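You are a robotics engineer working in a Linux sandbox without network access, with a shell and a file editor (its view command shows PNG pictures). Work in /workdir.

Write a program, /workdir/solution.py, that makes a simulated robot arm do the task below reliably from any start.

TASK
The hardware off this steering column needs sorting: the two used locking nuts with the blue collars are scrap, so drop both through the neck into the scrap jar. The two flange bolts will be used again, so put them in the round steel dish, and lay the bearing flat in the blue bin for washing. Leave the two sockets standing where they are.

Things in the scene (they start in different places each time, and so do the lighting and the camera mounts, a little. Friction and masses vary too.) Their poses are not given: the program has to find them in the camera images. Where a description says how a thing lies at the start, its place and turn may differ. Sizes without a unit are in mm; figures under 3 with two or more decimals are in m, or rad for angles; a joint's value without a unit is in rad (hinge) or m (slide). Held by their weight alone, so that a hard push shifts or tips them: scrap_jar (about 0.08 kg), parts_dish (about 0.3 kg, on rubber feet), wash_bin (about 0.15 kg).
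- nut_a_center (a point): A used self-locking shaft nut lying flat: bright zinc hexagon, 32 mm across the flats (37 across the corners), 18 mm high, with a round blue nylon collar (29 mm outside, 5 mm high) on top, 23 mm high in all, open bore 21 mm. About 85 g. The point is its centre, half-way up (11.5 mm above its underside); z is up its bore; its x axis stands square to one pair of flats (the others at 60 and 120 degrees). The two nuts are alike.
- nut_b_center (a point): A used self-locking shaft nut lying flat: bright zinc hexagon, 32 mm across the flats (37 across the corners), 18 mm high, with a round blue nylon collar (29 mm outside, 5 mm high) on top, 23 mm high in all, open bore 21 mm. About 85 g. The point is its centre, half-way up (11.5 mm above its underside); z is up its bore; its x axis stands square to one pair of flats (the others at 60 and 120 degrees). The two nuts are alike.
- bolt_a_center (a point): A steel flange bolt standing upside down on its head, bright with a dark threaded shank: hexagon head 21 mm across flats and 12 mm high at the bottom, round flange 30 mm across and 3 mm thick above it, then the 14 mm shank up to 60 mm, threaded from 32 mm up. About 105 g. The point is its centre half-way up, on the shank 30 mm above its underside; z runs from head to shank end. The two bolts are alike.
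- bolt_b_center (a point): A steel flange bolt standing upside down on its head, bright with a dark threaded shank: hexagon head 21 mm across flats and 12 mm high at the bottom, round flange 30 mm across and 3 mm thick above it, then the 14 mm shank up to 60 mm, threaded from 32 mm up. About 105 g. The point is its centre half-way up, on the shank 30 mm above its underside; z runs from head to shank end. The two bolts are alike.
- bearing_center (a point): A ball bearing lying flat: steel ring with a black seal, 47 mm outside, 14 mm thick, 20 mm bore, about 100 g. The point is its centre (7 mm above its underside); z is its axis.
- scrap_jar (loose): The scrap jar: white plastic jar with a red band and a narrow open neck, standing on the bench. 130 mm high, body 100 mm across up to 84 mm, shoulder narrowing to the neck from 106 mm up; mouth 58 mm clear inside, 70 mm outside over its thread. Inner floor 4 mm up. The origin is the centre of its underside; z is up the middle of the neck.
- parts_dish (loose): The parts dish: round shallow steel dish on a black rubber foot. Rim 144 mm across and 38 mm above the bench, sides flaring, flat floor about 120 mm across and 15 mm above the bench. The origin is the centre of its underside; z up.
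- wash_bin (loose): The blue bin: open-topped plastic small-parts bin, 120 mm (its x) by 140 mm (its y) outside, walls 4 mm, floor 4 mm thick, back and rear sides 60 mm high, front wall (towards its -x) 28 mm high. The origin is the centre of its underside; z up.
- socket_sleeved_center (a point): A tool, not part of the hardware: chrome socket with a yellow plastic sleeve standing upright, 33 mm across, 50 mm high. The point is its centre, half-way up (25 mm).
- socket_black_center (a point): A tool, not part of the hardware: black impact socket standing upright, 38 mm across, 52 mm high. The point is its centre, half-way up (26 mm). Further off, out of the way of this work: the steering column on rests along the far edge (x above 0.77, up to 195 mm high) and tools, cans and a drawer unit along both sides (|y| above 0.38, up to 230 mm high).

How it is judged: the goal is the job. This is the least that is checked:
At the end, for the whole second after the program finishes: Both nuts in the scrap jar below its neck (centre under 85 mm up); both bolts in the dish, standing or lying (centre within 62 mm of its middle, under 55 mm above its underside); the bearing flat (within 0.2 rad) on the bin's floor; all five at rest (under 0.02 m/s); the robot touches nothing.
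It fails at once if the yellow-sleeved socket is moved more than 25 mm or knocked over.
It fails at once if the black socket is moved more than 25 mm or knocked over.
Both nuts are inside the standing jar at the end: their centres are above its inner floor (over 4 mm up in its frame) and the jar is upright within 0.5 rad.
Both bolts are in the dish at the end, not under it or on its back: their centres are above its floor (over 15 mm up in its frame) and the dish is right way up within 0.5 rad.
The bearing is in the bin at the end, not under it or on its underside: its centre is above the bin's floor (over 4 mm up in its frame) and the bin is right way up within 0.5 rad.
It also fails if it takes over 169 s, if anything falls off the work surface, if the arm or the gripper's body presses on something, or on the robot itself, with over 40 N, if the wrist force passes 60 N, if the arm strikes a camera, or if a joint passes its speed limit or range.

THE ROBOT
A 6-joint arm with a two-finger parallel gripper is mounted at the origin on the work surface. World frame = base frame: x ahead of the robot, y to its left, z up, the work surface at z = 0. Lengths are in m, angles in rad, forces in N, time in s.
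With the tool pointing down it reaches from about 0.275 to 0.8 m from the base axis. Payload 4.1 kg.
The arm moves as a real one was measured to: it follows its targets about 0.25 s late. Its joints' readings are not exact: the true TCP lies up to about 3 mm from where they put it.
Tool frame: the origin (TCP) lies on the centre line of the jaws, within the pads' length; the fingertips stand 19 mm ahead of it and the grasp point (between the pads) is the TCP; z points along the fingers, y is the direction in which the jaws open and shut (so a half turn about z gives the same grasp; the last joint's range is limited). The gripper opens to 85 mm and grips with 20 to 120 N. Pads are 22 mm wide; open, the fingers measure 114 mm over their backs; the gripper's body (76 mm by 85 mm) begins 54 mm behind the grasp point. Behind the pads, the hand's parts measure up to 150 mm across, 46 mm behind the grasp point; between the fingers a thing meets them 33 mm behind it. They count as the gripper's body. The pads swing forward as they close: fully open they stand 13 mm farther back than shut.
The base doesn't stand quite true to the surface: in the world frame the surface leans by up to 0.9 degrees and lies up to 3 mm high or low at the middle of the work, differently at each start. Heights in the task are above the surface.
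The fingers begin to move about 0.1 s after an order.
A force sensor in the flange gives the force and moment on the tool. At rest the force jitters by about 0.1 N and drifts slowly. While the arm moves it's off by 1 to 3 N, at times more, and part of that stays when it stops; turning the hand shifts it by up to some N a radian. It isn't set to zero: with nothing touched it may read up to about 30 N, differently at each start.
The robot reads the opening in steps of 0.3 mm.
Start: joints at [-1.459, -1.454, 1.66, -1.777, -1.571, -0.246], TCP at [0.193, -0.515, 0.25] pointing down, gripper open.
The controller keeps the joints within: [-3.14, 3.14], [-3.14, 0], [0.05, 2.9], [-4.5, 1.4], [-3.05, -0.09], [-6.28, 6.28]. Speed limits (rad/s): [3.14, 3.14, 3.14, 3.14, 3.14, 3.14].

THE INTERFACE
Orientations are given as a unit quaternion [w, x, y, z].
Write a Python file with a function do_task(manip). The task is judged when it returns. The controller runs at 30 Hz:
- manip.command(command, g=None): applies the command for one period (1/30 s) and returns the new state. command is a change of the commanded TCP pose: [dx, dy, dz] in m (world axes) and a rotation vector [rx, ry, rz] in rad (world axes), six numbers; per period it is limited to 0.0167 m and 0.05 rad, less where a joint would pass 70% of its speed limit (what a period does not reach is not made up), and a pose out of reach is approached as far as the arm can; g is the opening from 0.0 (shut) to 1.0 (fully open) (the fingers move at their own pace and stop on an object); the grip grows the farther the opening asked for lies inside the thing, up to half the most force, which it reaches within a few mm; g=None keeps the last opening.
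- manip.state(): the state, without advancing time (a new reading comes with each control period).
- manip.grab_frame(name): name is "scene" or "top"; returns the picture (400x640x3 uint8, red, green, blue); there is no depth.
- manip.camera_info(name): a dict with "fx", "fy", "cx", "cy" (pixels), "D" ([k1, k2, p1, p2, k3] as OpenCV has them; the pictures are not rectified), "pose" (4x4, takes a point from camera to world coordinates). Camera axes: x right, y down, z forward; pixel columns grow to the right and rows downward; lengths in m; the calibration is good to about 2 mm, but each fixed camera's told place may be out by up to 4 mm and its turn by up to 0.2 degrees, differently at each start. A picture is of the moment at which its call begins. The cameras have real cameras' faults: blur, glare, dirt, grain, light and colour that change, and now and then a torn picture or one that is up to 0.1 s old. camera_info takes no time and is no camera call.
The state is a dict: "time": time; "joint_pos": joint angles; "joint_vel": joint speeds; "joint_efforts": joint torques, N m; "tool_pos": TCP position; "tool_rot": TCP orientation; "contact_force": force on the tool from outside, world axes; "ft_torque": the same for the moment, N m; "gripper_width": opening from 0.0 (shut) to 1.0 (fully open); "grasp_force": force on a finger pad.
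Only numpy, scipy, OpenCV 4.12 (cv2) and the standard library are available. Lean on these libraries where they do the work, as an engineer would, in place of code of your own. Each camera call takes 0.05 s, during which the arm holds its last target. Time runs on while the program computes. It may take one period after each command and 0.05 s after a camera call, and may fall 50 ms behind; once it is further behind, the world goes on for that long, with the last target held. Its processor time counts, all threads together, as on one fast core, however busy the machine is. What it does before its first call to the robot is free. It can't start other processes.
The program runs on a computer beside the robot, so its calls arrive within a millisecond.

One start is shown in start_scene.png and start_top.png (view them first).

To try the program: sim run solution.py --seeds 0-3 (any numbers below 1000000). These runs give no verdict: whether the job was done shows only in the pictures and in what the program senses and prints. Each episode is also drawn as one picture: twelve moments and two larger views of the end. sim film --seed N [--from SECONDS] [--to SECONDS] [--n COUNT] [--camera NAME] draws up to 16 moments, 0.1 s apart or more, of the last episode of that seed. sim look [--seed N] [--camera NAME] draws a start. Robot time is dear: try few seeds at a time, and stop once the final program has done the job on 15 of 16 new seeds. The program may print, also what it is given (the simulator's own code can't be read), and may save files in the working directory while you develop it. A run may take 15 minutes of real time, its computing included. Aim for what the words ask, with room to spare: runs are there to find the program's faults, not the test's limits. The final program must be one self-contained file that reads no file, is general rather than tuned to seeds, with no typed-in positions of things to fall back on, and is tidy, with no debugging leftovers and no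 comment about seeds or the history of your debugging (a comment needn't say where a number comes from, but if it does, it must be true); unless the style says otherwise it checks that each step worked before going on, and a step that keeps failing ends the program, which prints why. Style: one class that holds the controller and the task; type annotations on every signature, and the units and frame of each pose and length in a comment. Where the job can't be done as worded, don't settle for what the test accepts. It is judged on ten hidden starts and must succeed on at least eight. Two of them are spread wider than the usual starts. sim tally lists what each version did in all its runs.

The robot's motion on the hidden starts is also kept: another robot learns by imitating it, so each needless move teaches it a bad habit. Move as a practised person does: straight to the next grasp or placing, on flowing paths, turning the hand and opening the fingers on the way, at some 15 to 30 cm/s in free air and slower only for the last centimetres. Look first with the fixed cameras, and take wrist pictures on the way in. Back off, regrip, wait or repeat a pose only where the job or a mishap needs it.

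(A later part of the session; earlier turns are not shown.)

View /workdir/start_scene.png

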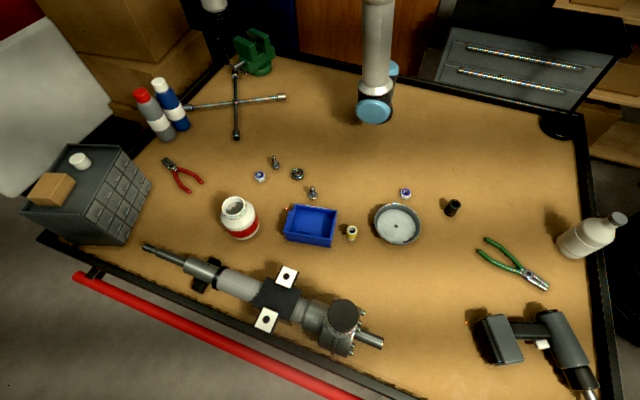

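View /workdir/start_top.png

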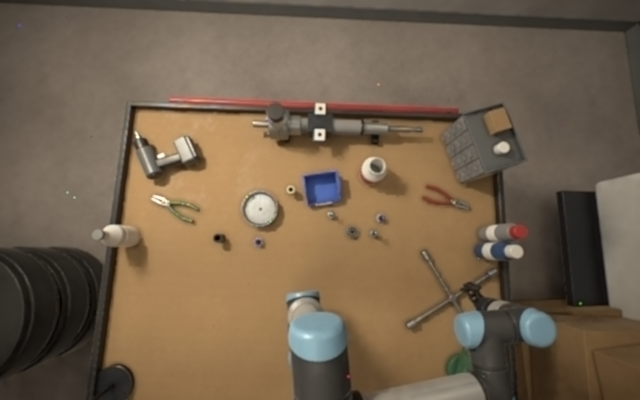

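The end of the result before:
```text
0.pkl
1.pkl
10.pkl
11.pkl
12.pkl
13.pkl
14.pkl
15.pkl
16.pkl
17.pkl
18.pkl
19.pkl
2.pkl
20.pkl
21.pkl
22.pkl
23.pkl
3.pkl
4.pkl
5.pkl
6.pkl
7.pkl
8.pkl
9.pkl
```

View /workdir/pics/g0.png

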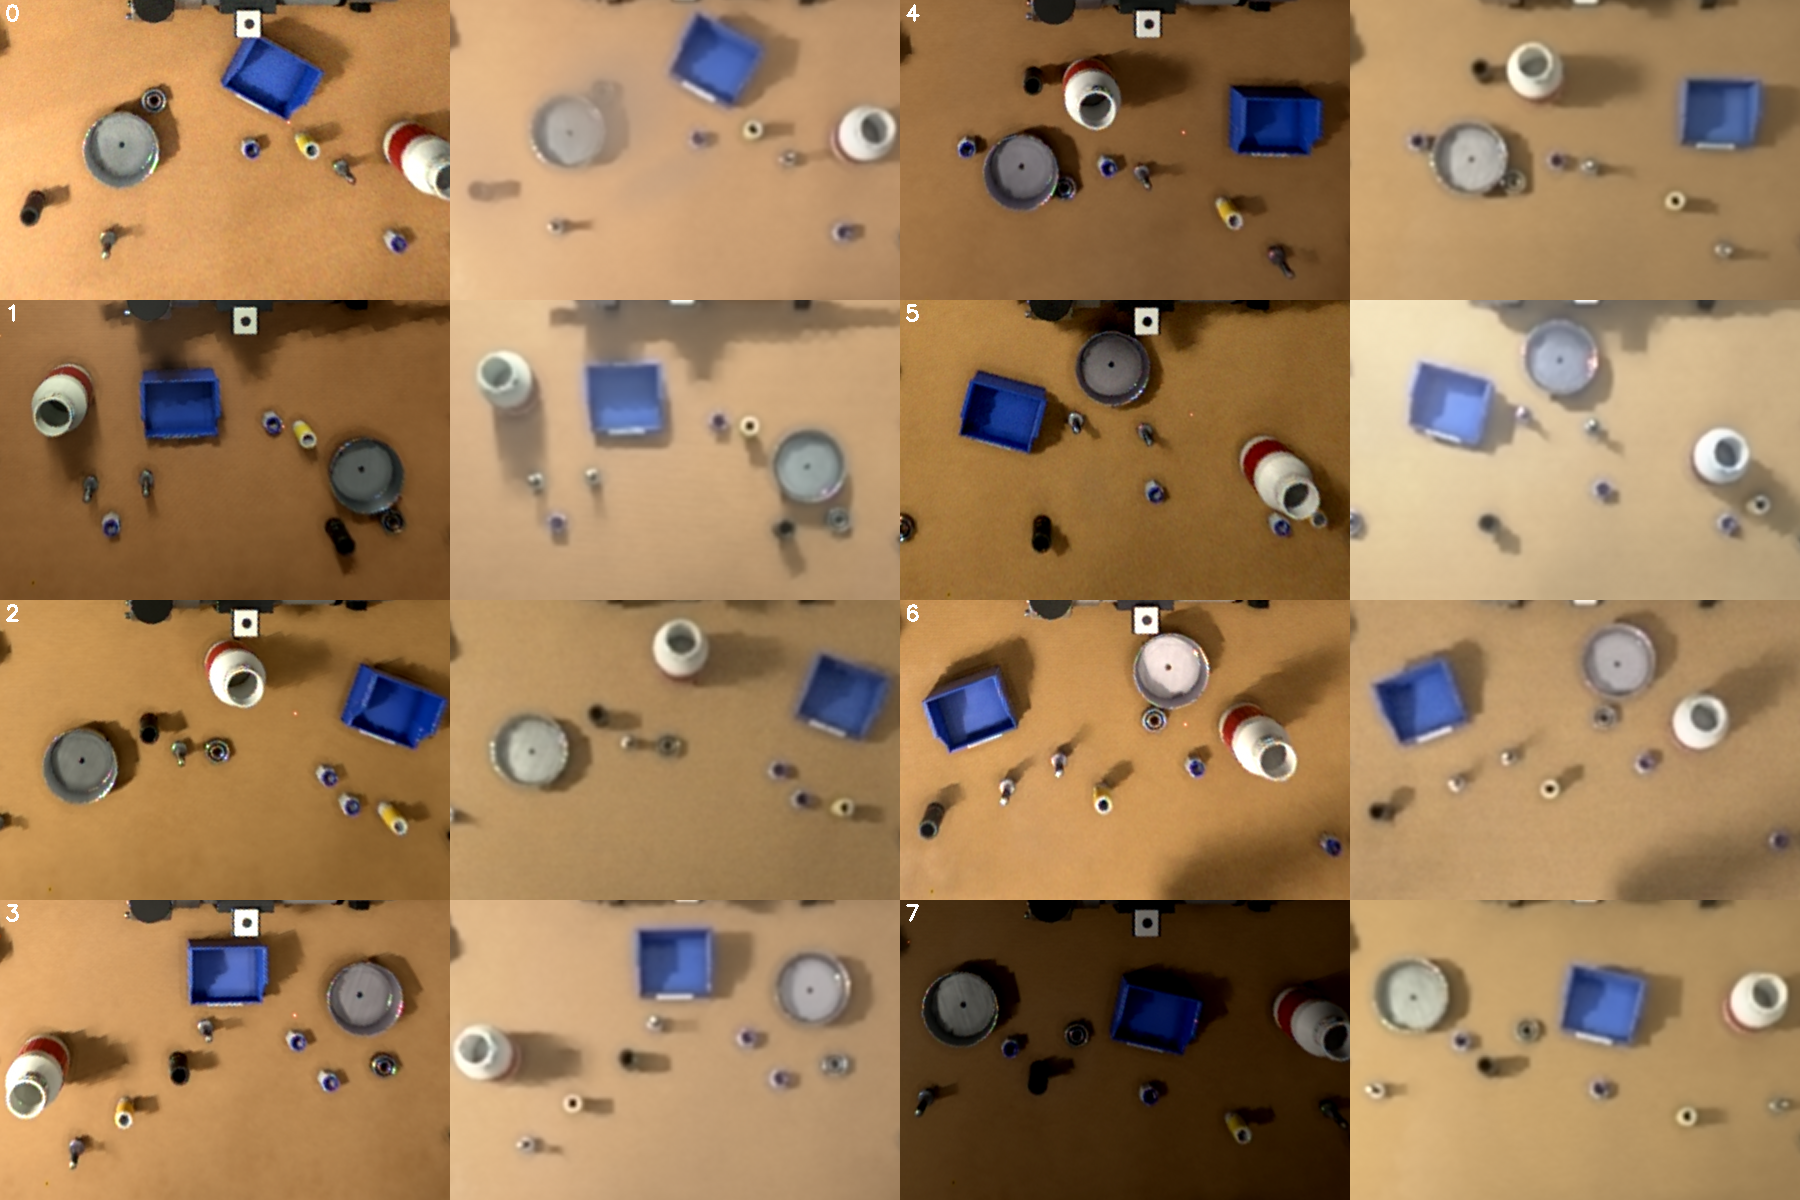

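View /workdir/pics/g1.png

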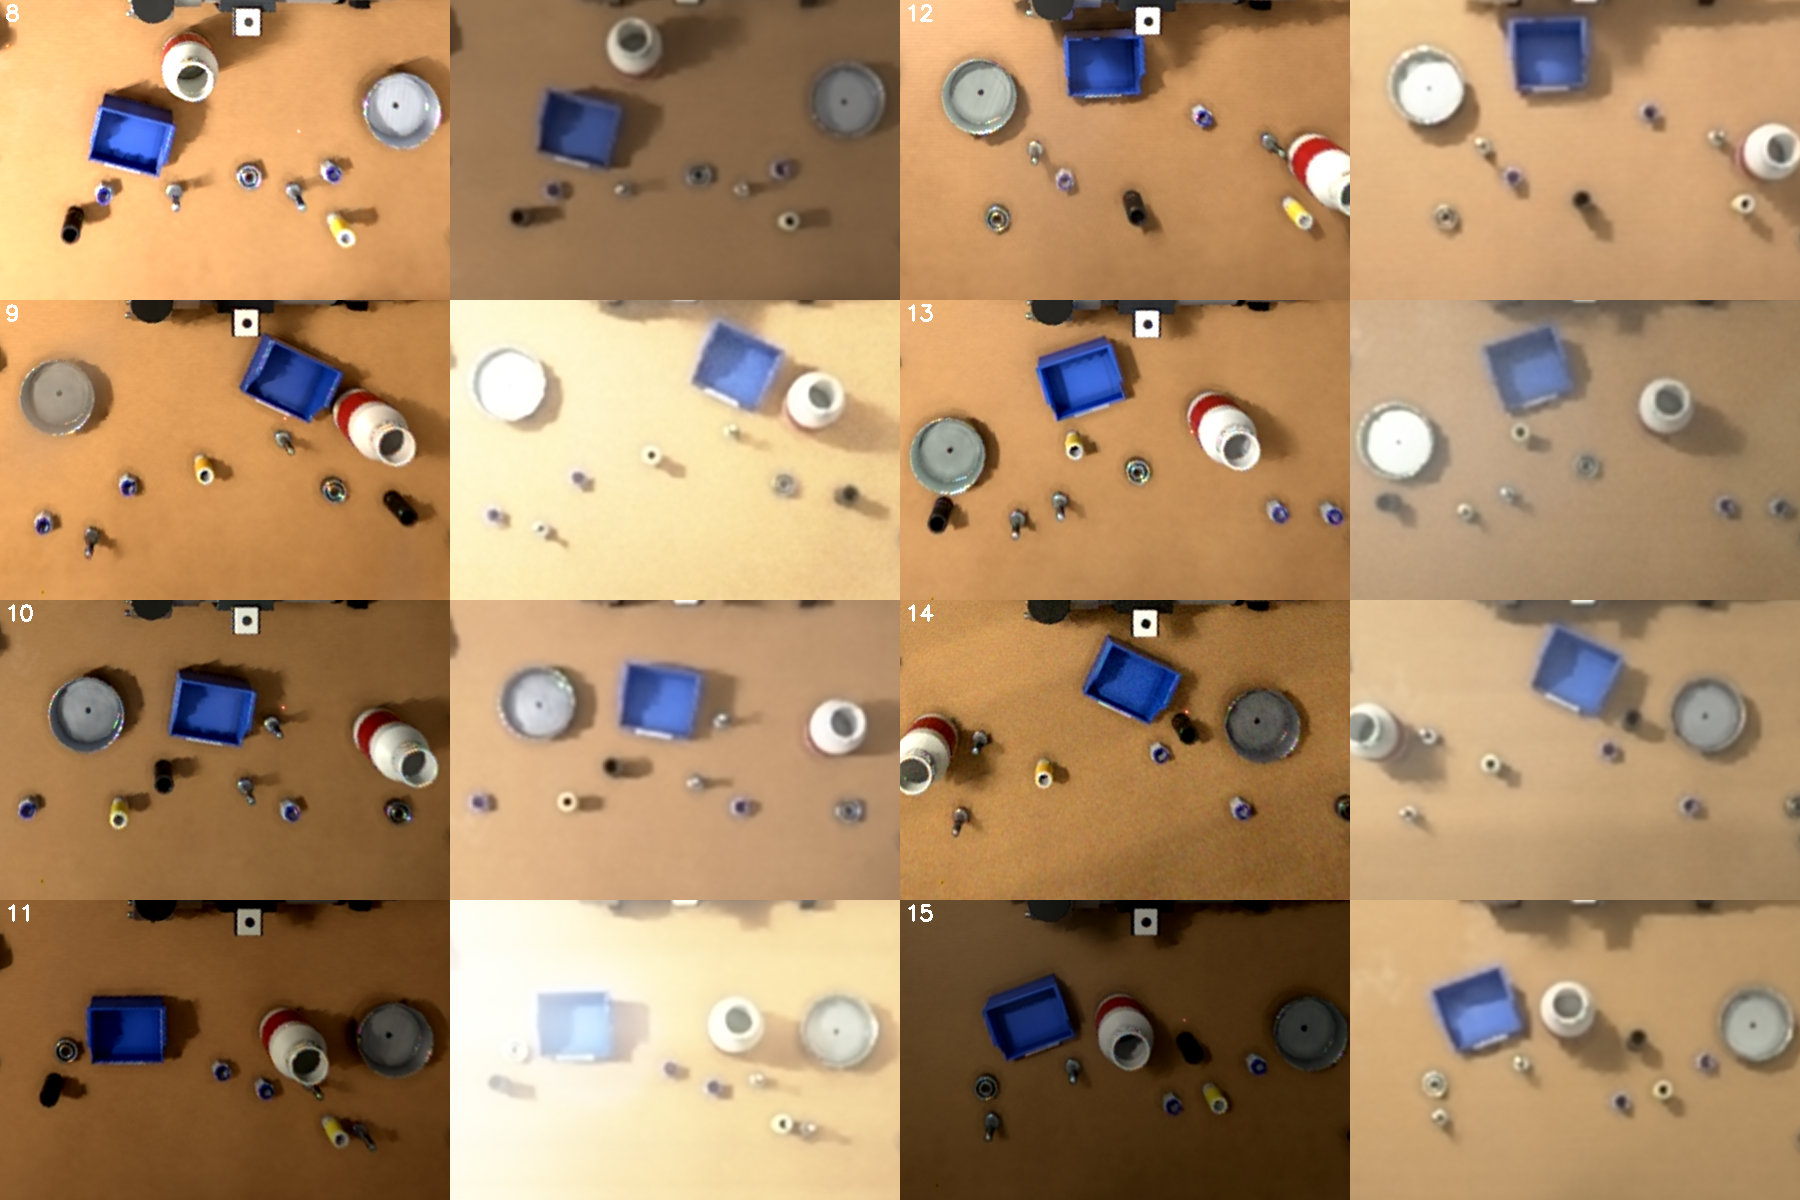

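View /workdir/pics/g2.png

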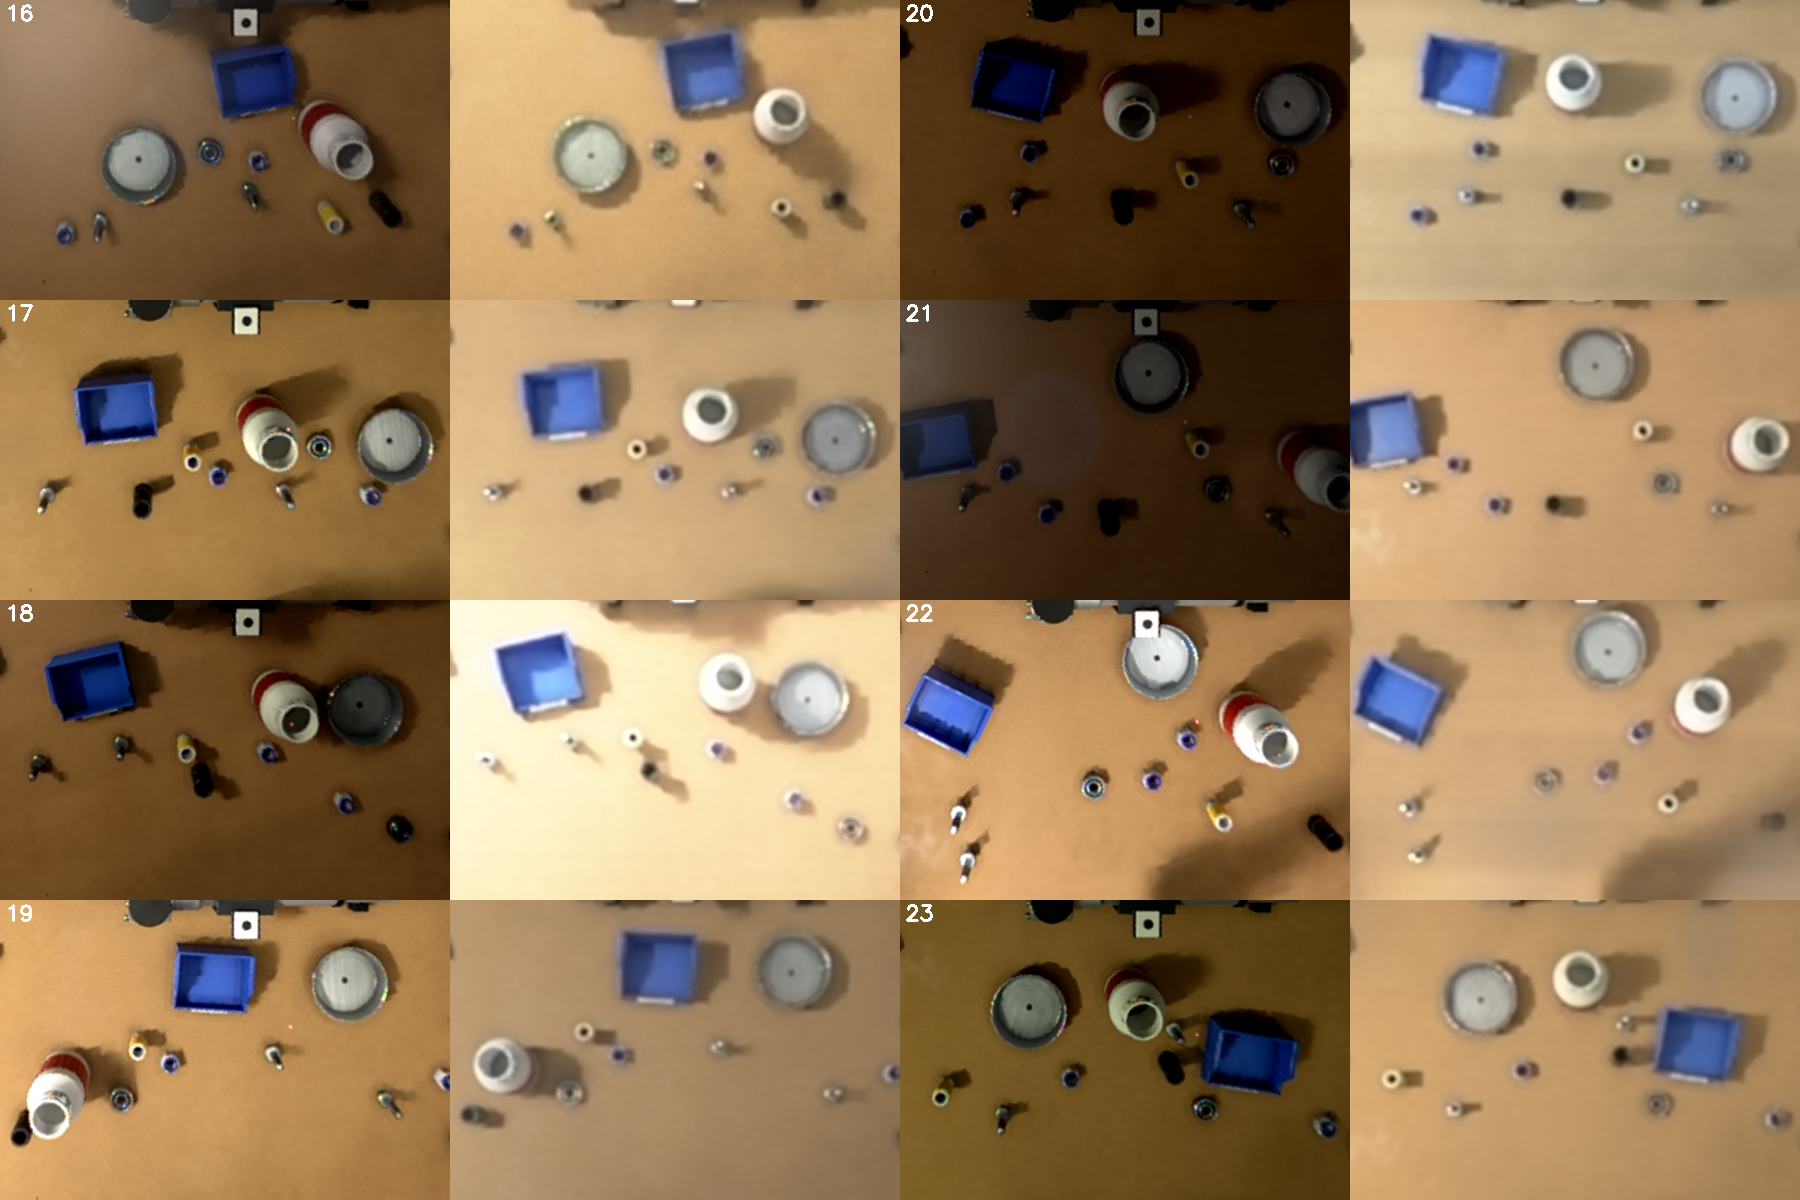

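```bash
cd /workdir; cat > v2.py <<'E'
import pickle,glob,cv2,numpy as np,sys
from scipy import ndimage as ni
def rect(img,info,res=0.002,x0=0.2,x1=0.82,y0=-0.56,y1=0.56):
    X,Y=np.meshgrid(np.arange(x1,x0,-res),np.arange(y1,y0,-res),indexing='ij')
    P=np.stack([X,Y,0*X],-1); T=info['pose']; C=(P-T[:3,3])@T[:3,:3]
    u=C[...,0]/C[...,2]*info['fx']+info['cx']; v=C[...,1]/C[...,2]*info['fy']+info['cy']
    return cv2.remap(img,u.astype('f4'),v.astype('f4'),cv2.INTER_CUBIC)
def feat(r):
    r=r.clip(0,255)
    sm=cv2.resize(r,None,fx=.2,fy=.2,interpolation=cv2.INTER_AREA)
    g=np.median(sm.reshape(-1,3),0)
    ch=sm/(sm.sum(-1,keepdims=True)+1); d=np.linalg.norm(ch-g/g.sum(),axis=-1)
    b=cv2.medianBlur(sm.astype('u1'),27).astype('f4')
    b=cv2.resize(cv2.GaussianBlur(b,(0,0),2),r.shape[1::-1])
    e=0.25*b.mean(-1,keepdims=True)+3
    l=np.log((r+e)/(b+e))
    L=l.mean(-1);C=l[...,2]-l[...,0];G=l[...,1]-(l[...,0]+l[...,2])/2
    return L,C,G
rows=[]
for s in map(int,sys.argv[1:]):
    d=pickle.load(open(f'set/{s}.pkl','rb'))
    for n,k in(('scene',1),('top',2.5)):
        L,C,G=feat(rect(np.median(np.array(d[n],'f4'),0),d[n+'_info']))
        rows.append(np.hstack([128+L*100*k,128+C*100*k,128+G*250*k]).clip(0,255).astype('u1'))
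cv2.imwrite('pics/f.png',np.vstack(rows))
E
python3 v2.py 0 11 21; cp pics/f.png pics/f1.png; python3 v2.py 7 22 18
```

View /workdir/pics/f1.png

View /workdir/pics/f.png

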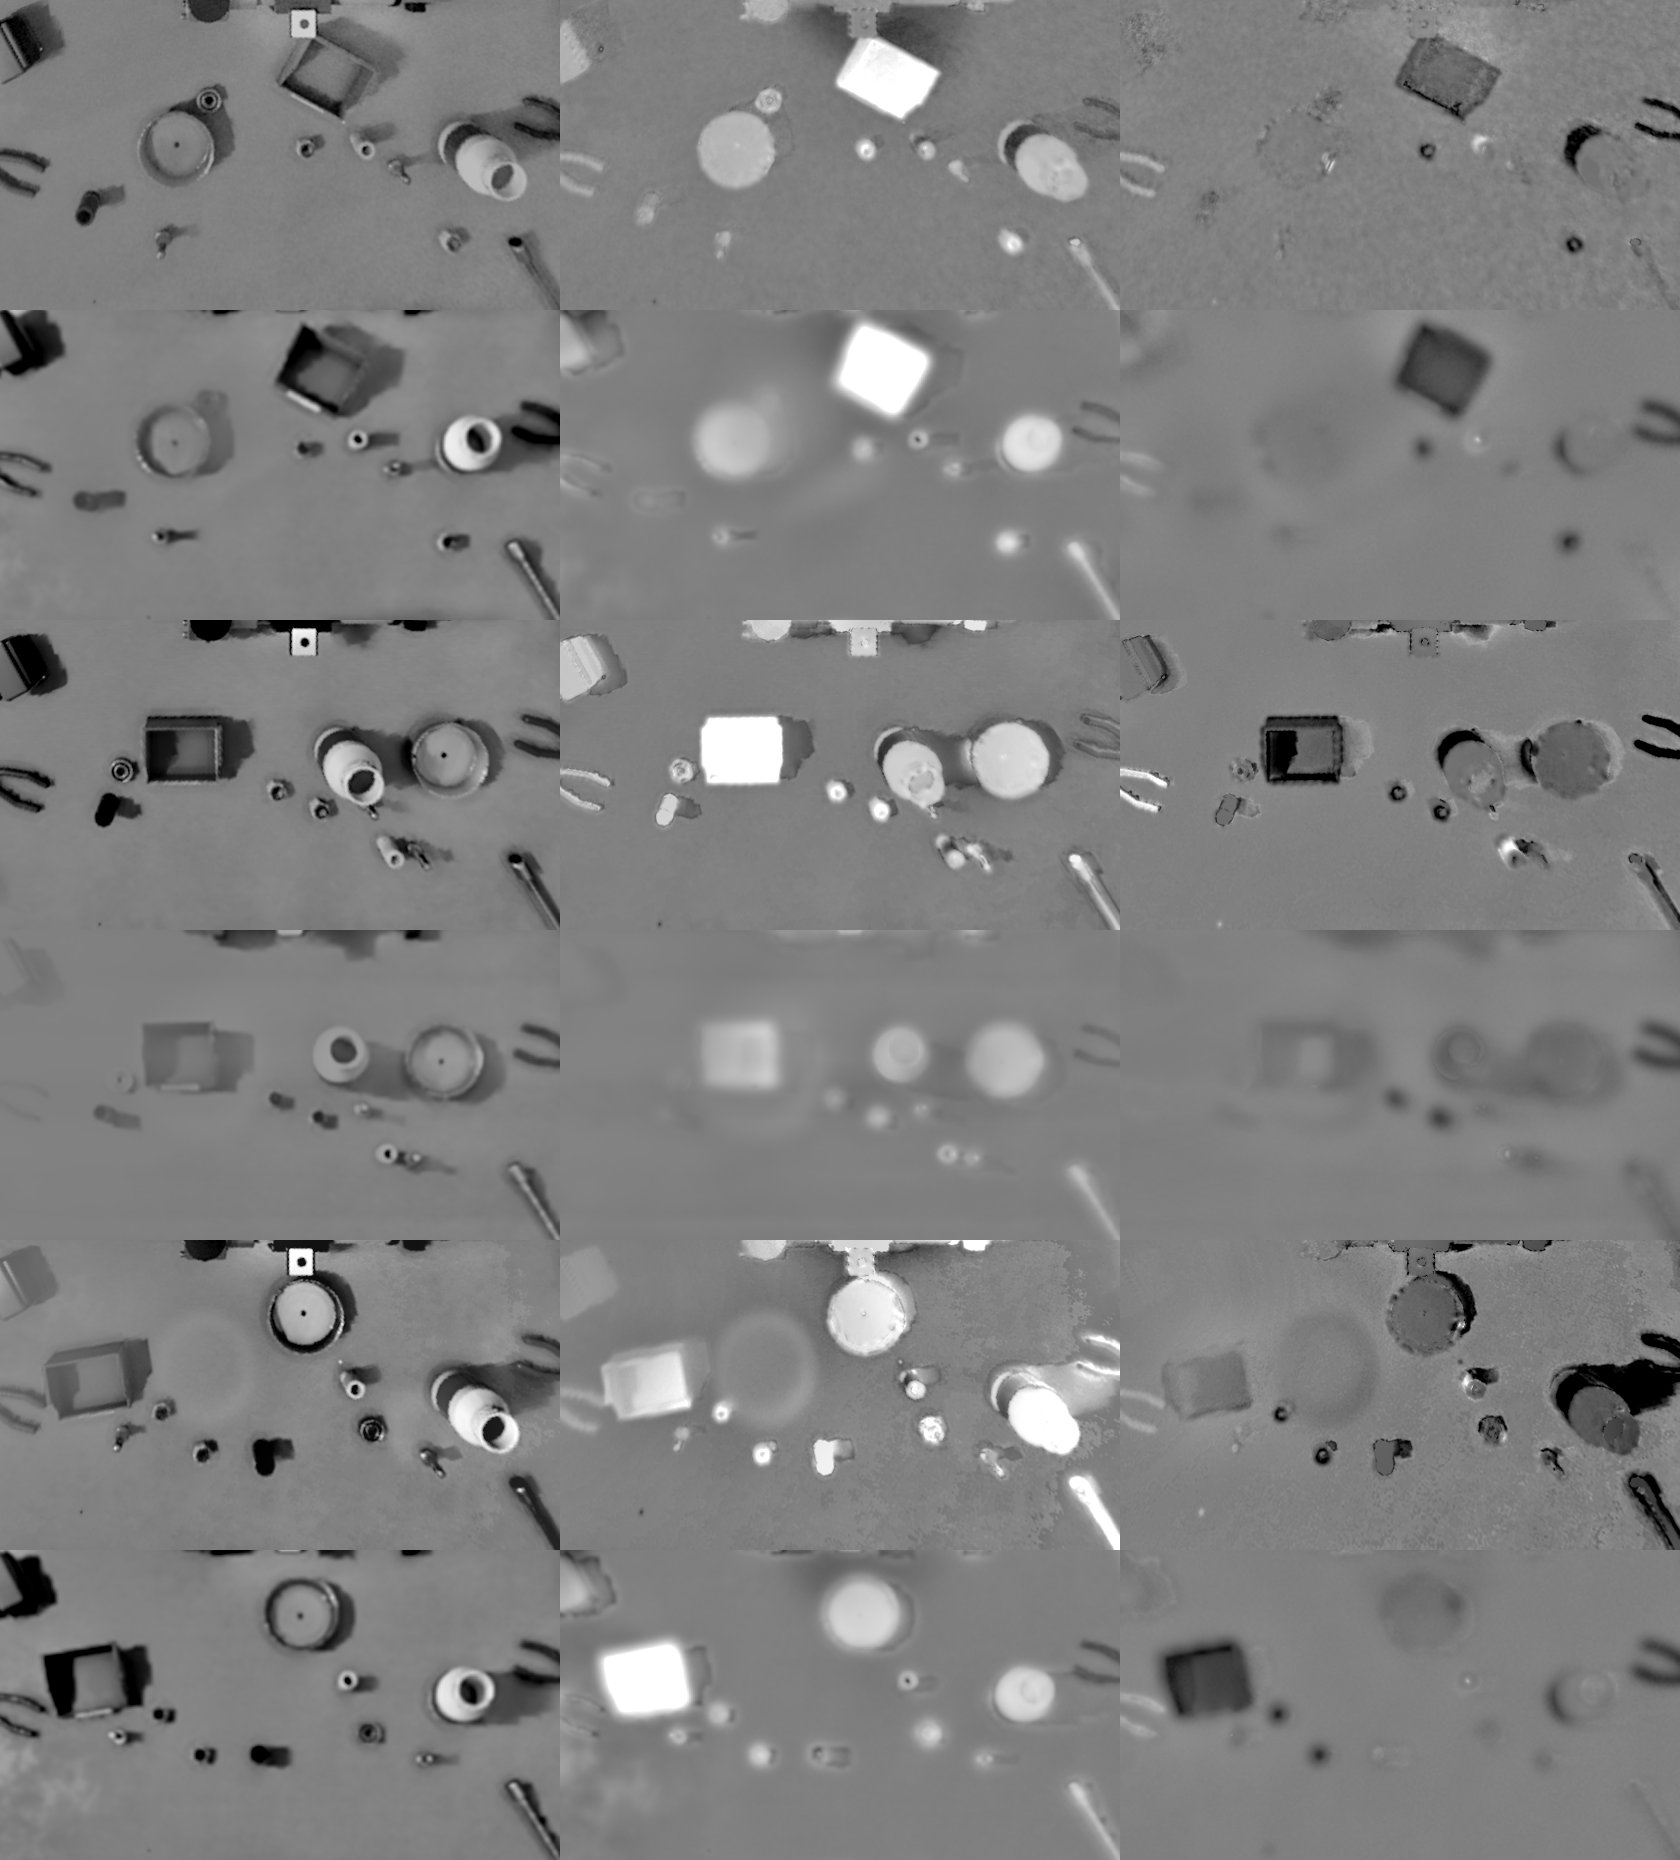

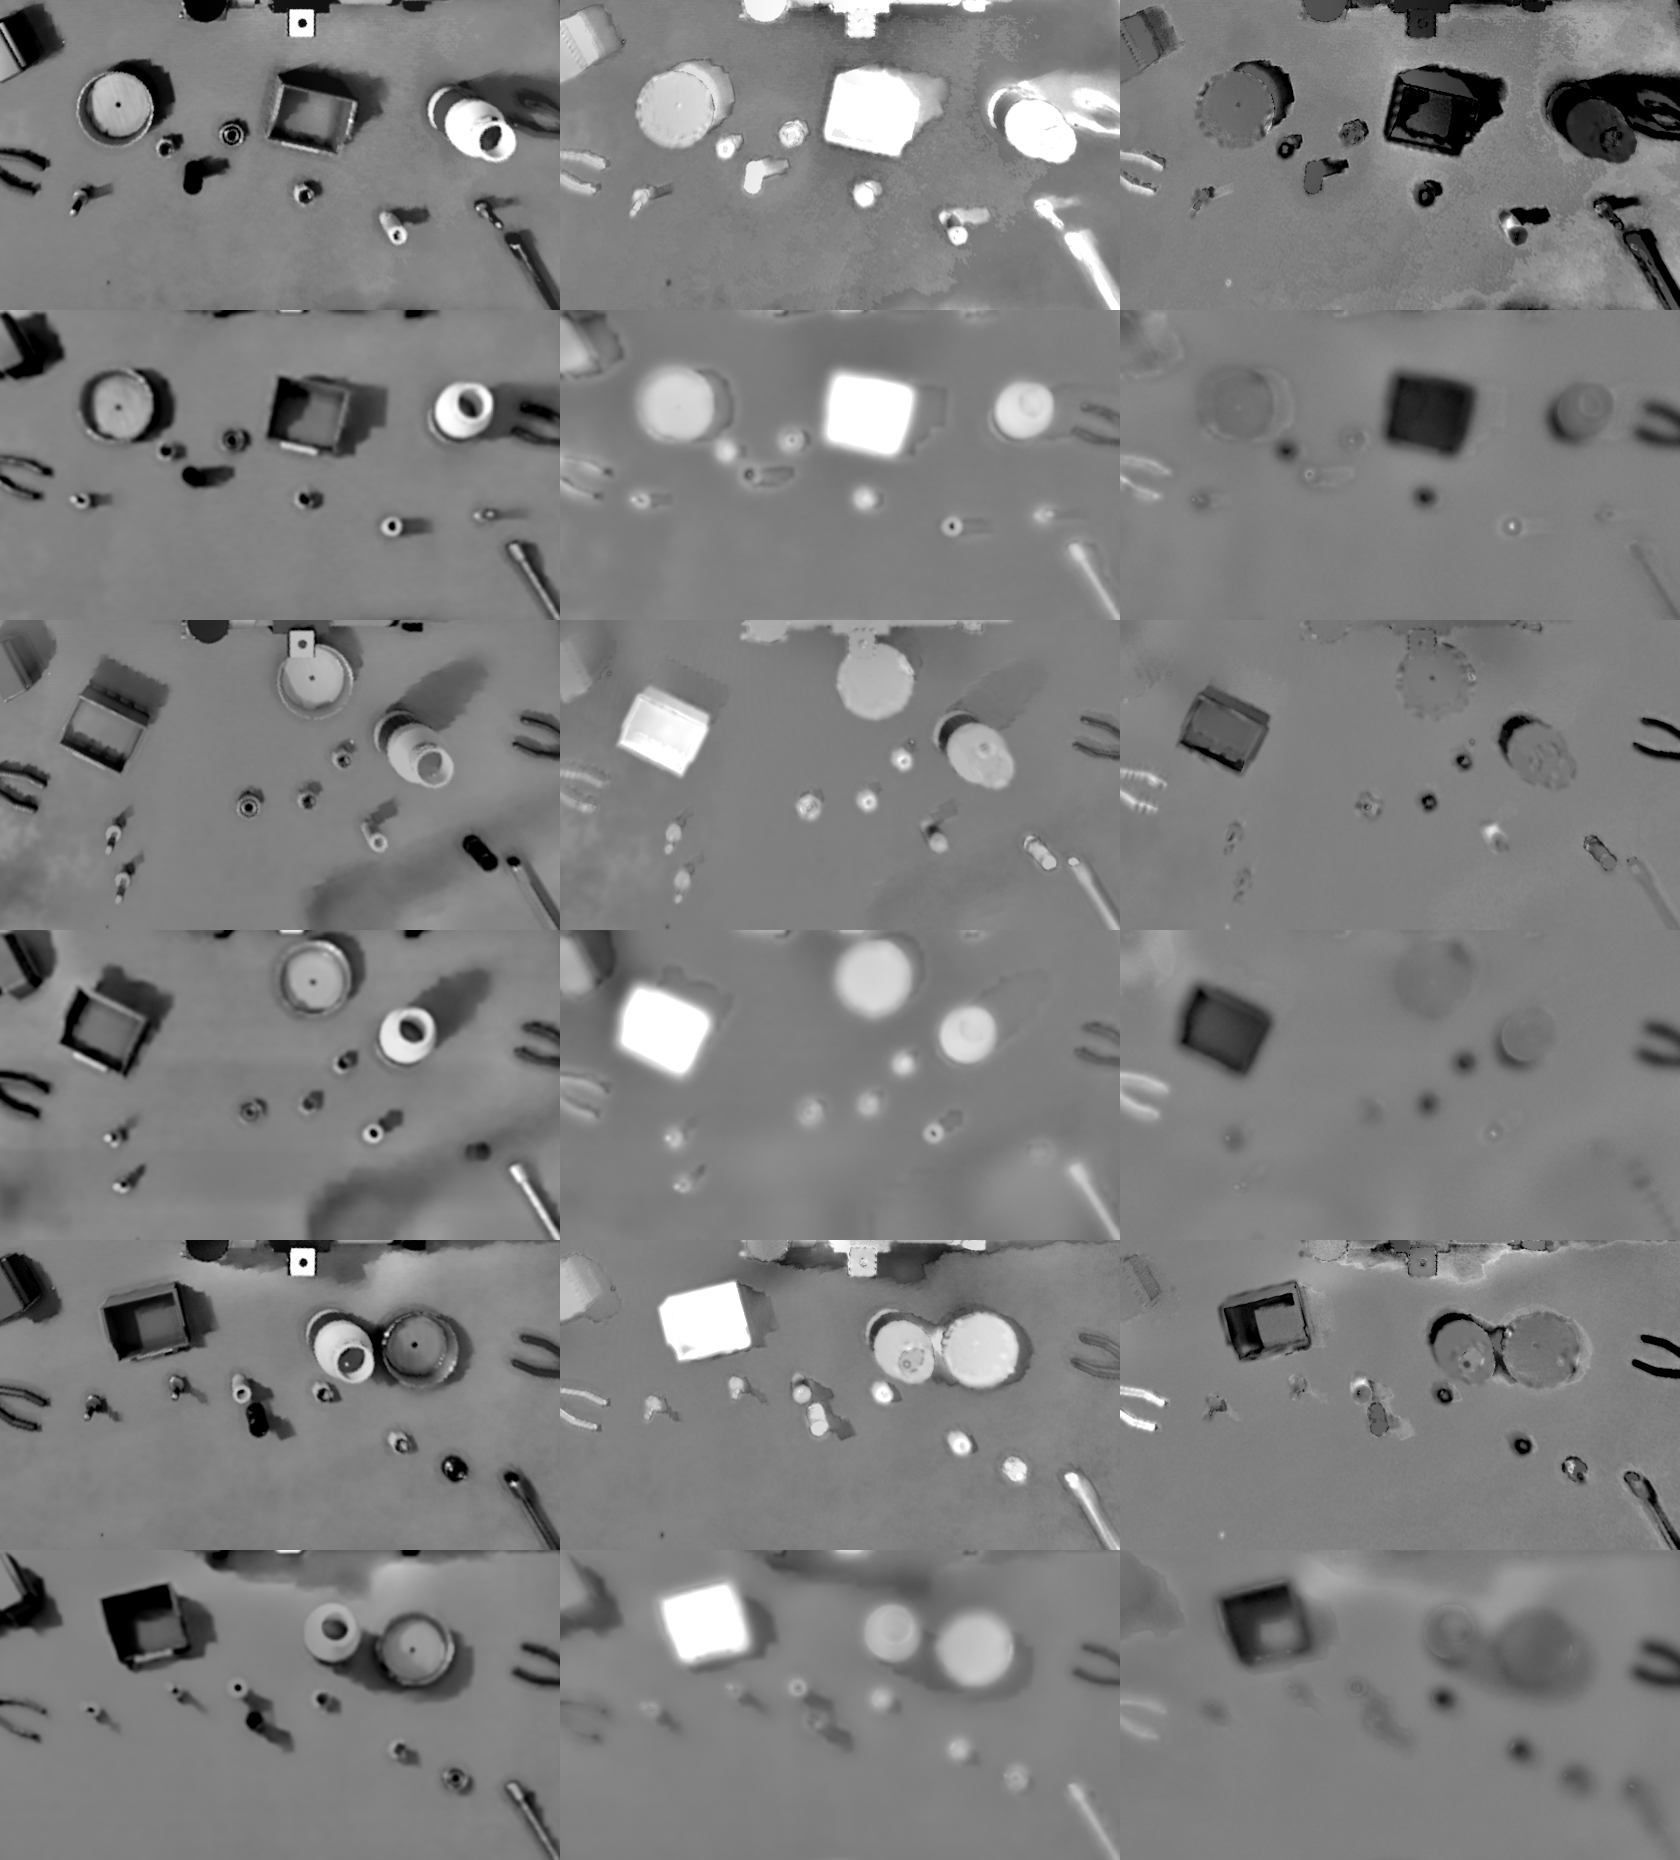

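```bash
cd /workdir; cat > v3.py <<'E'
import pickle,cv2,numpy as np
from v2 import rect
ims=[]
for s,cx,cy in((19,213,80),(6,70,115),(22,50,112),(6,365,140),(3,50,175),(6,270,70)):
    d=pickle.load(open(f'set/{s}.pkl','rb'))
    x=.82-cy*.002;y=.45-cx*.002
    ims.append(np.vstack([rect(np.mean(np.array(d[n],'f4'),0),d[n+'_info'],.0008,x-.1199,x+.12,y-.1199,y+.12) for n in('scene','top')]))
sm=[]
for s,cx,cy in((6,254,120),(6,296,166),(6,106,187),(6,202,198),(6,30,220),(19,170,163),(19,274,157),(19,121,199),(3,297,140)):
    d=pickle.load(open(f'set/{s}.pkl','rb'))
    x=.82-cy*.002;y=.45-cx*.002
    sm.append(np.vstack([rect(np.mean(np.array(d[n],'f4'),0),d[n+'_info'],.0005,x-.0499,x+.05,y-.0499,y+.05) for n in('scene','top')]))
cv2.imwrite('pics/f.png',np.vstack([np.hstack(ims),np.hstack(sm)]).clip(0,255).astype('u1')[...,::-1])
E
sed -i 's/^rows=\[\]/if __name__!="__main__": sys.argv[1:]=["0"]\nrows=[]/' v2.py; python3 v3.py
```

View /workdir/pics/f.png

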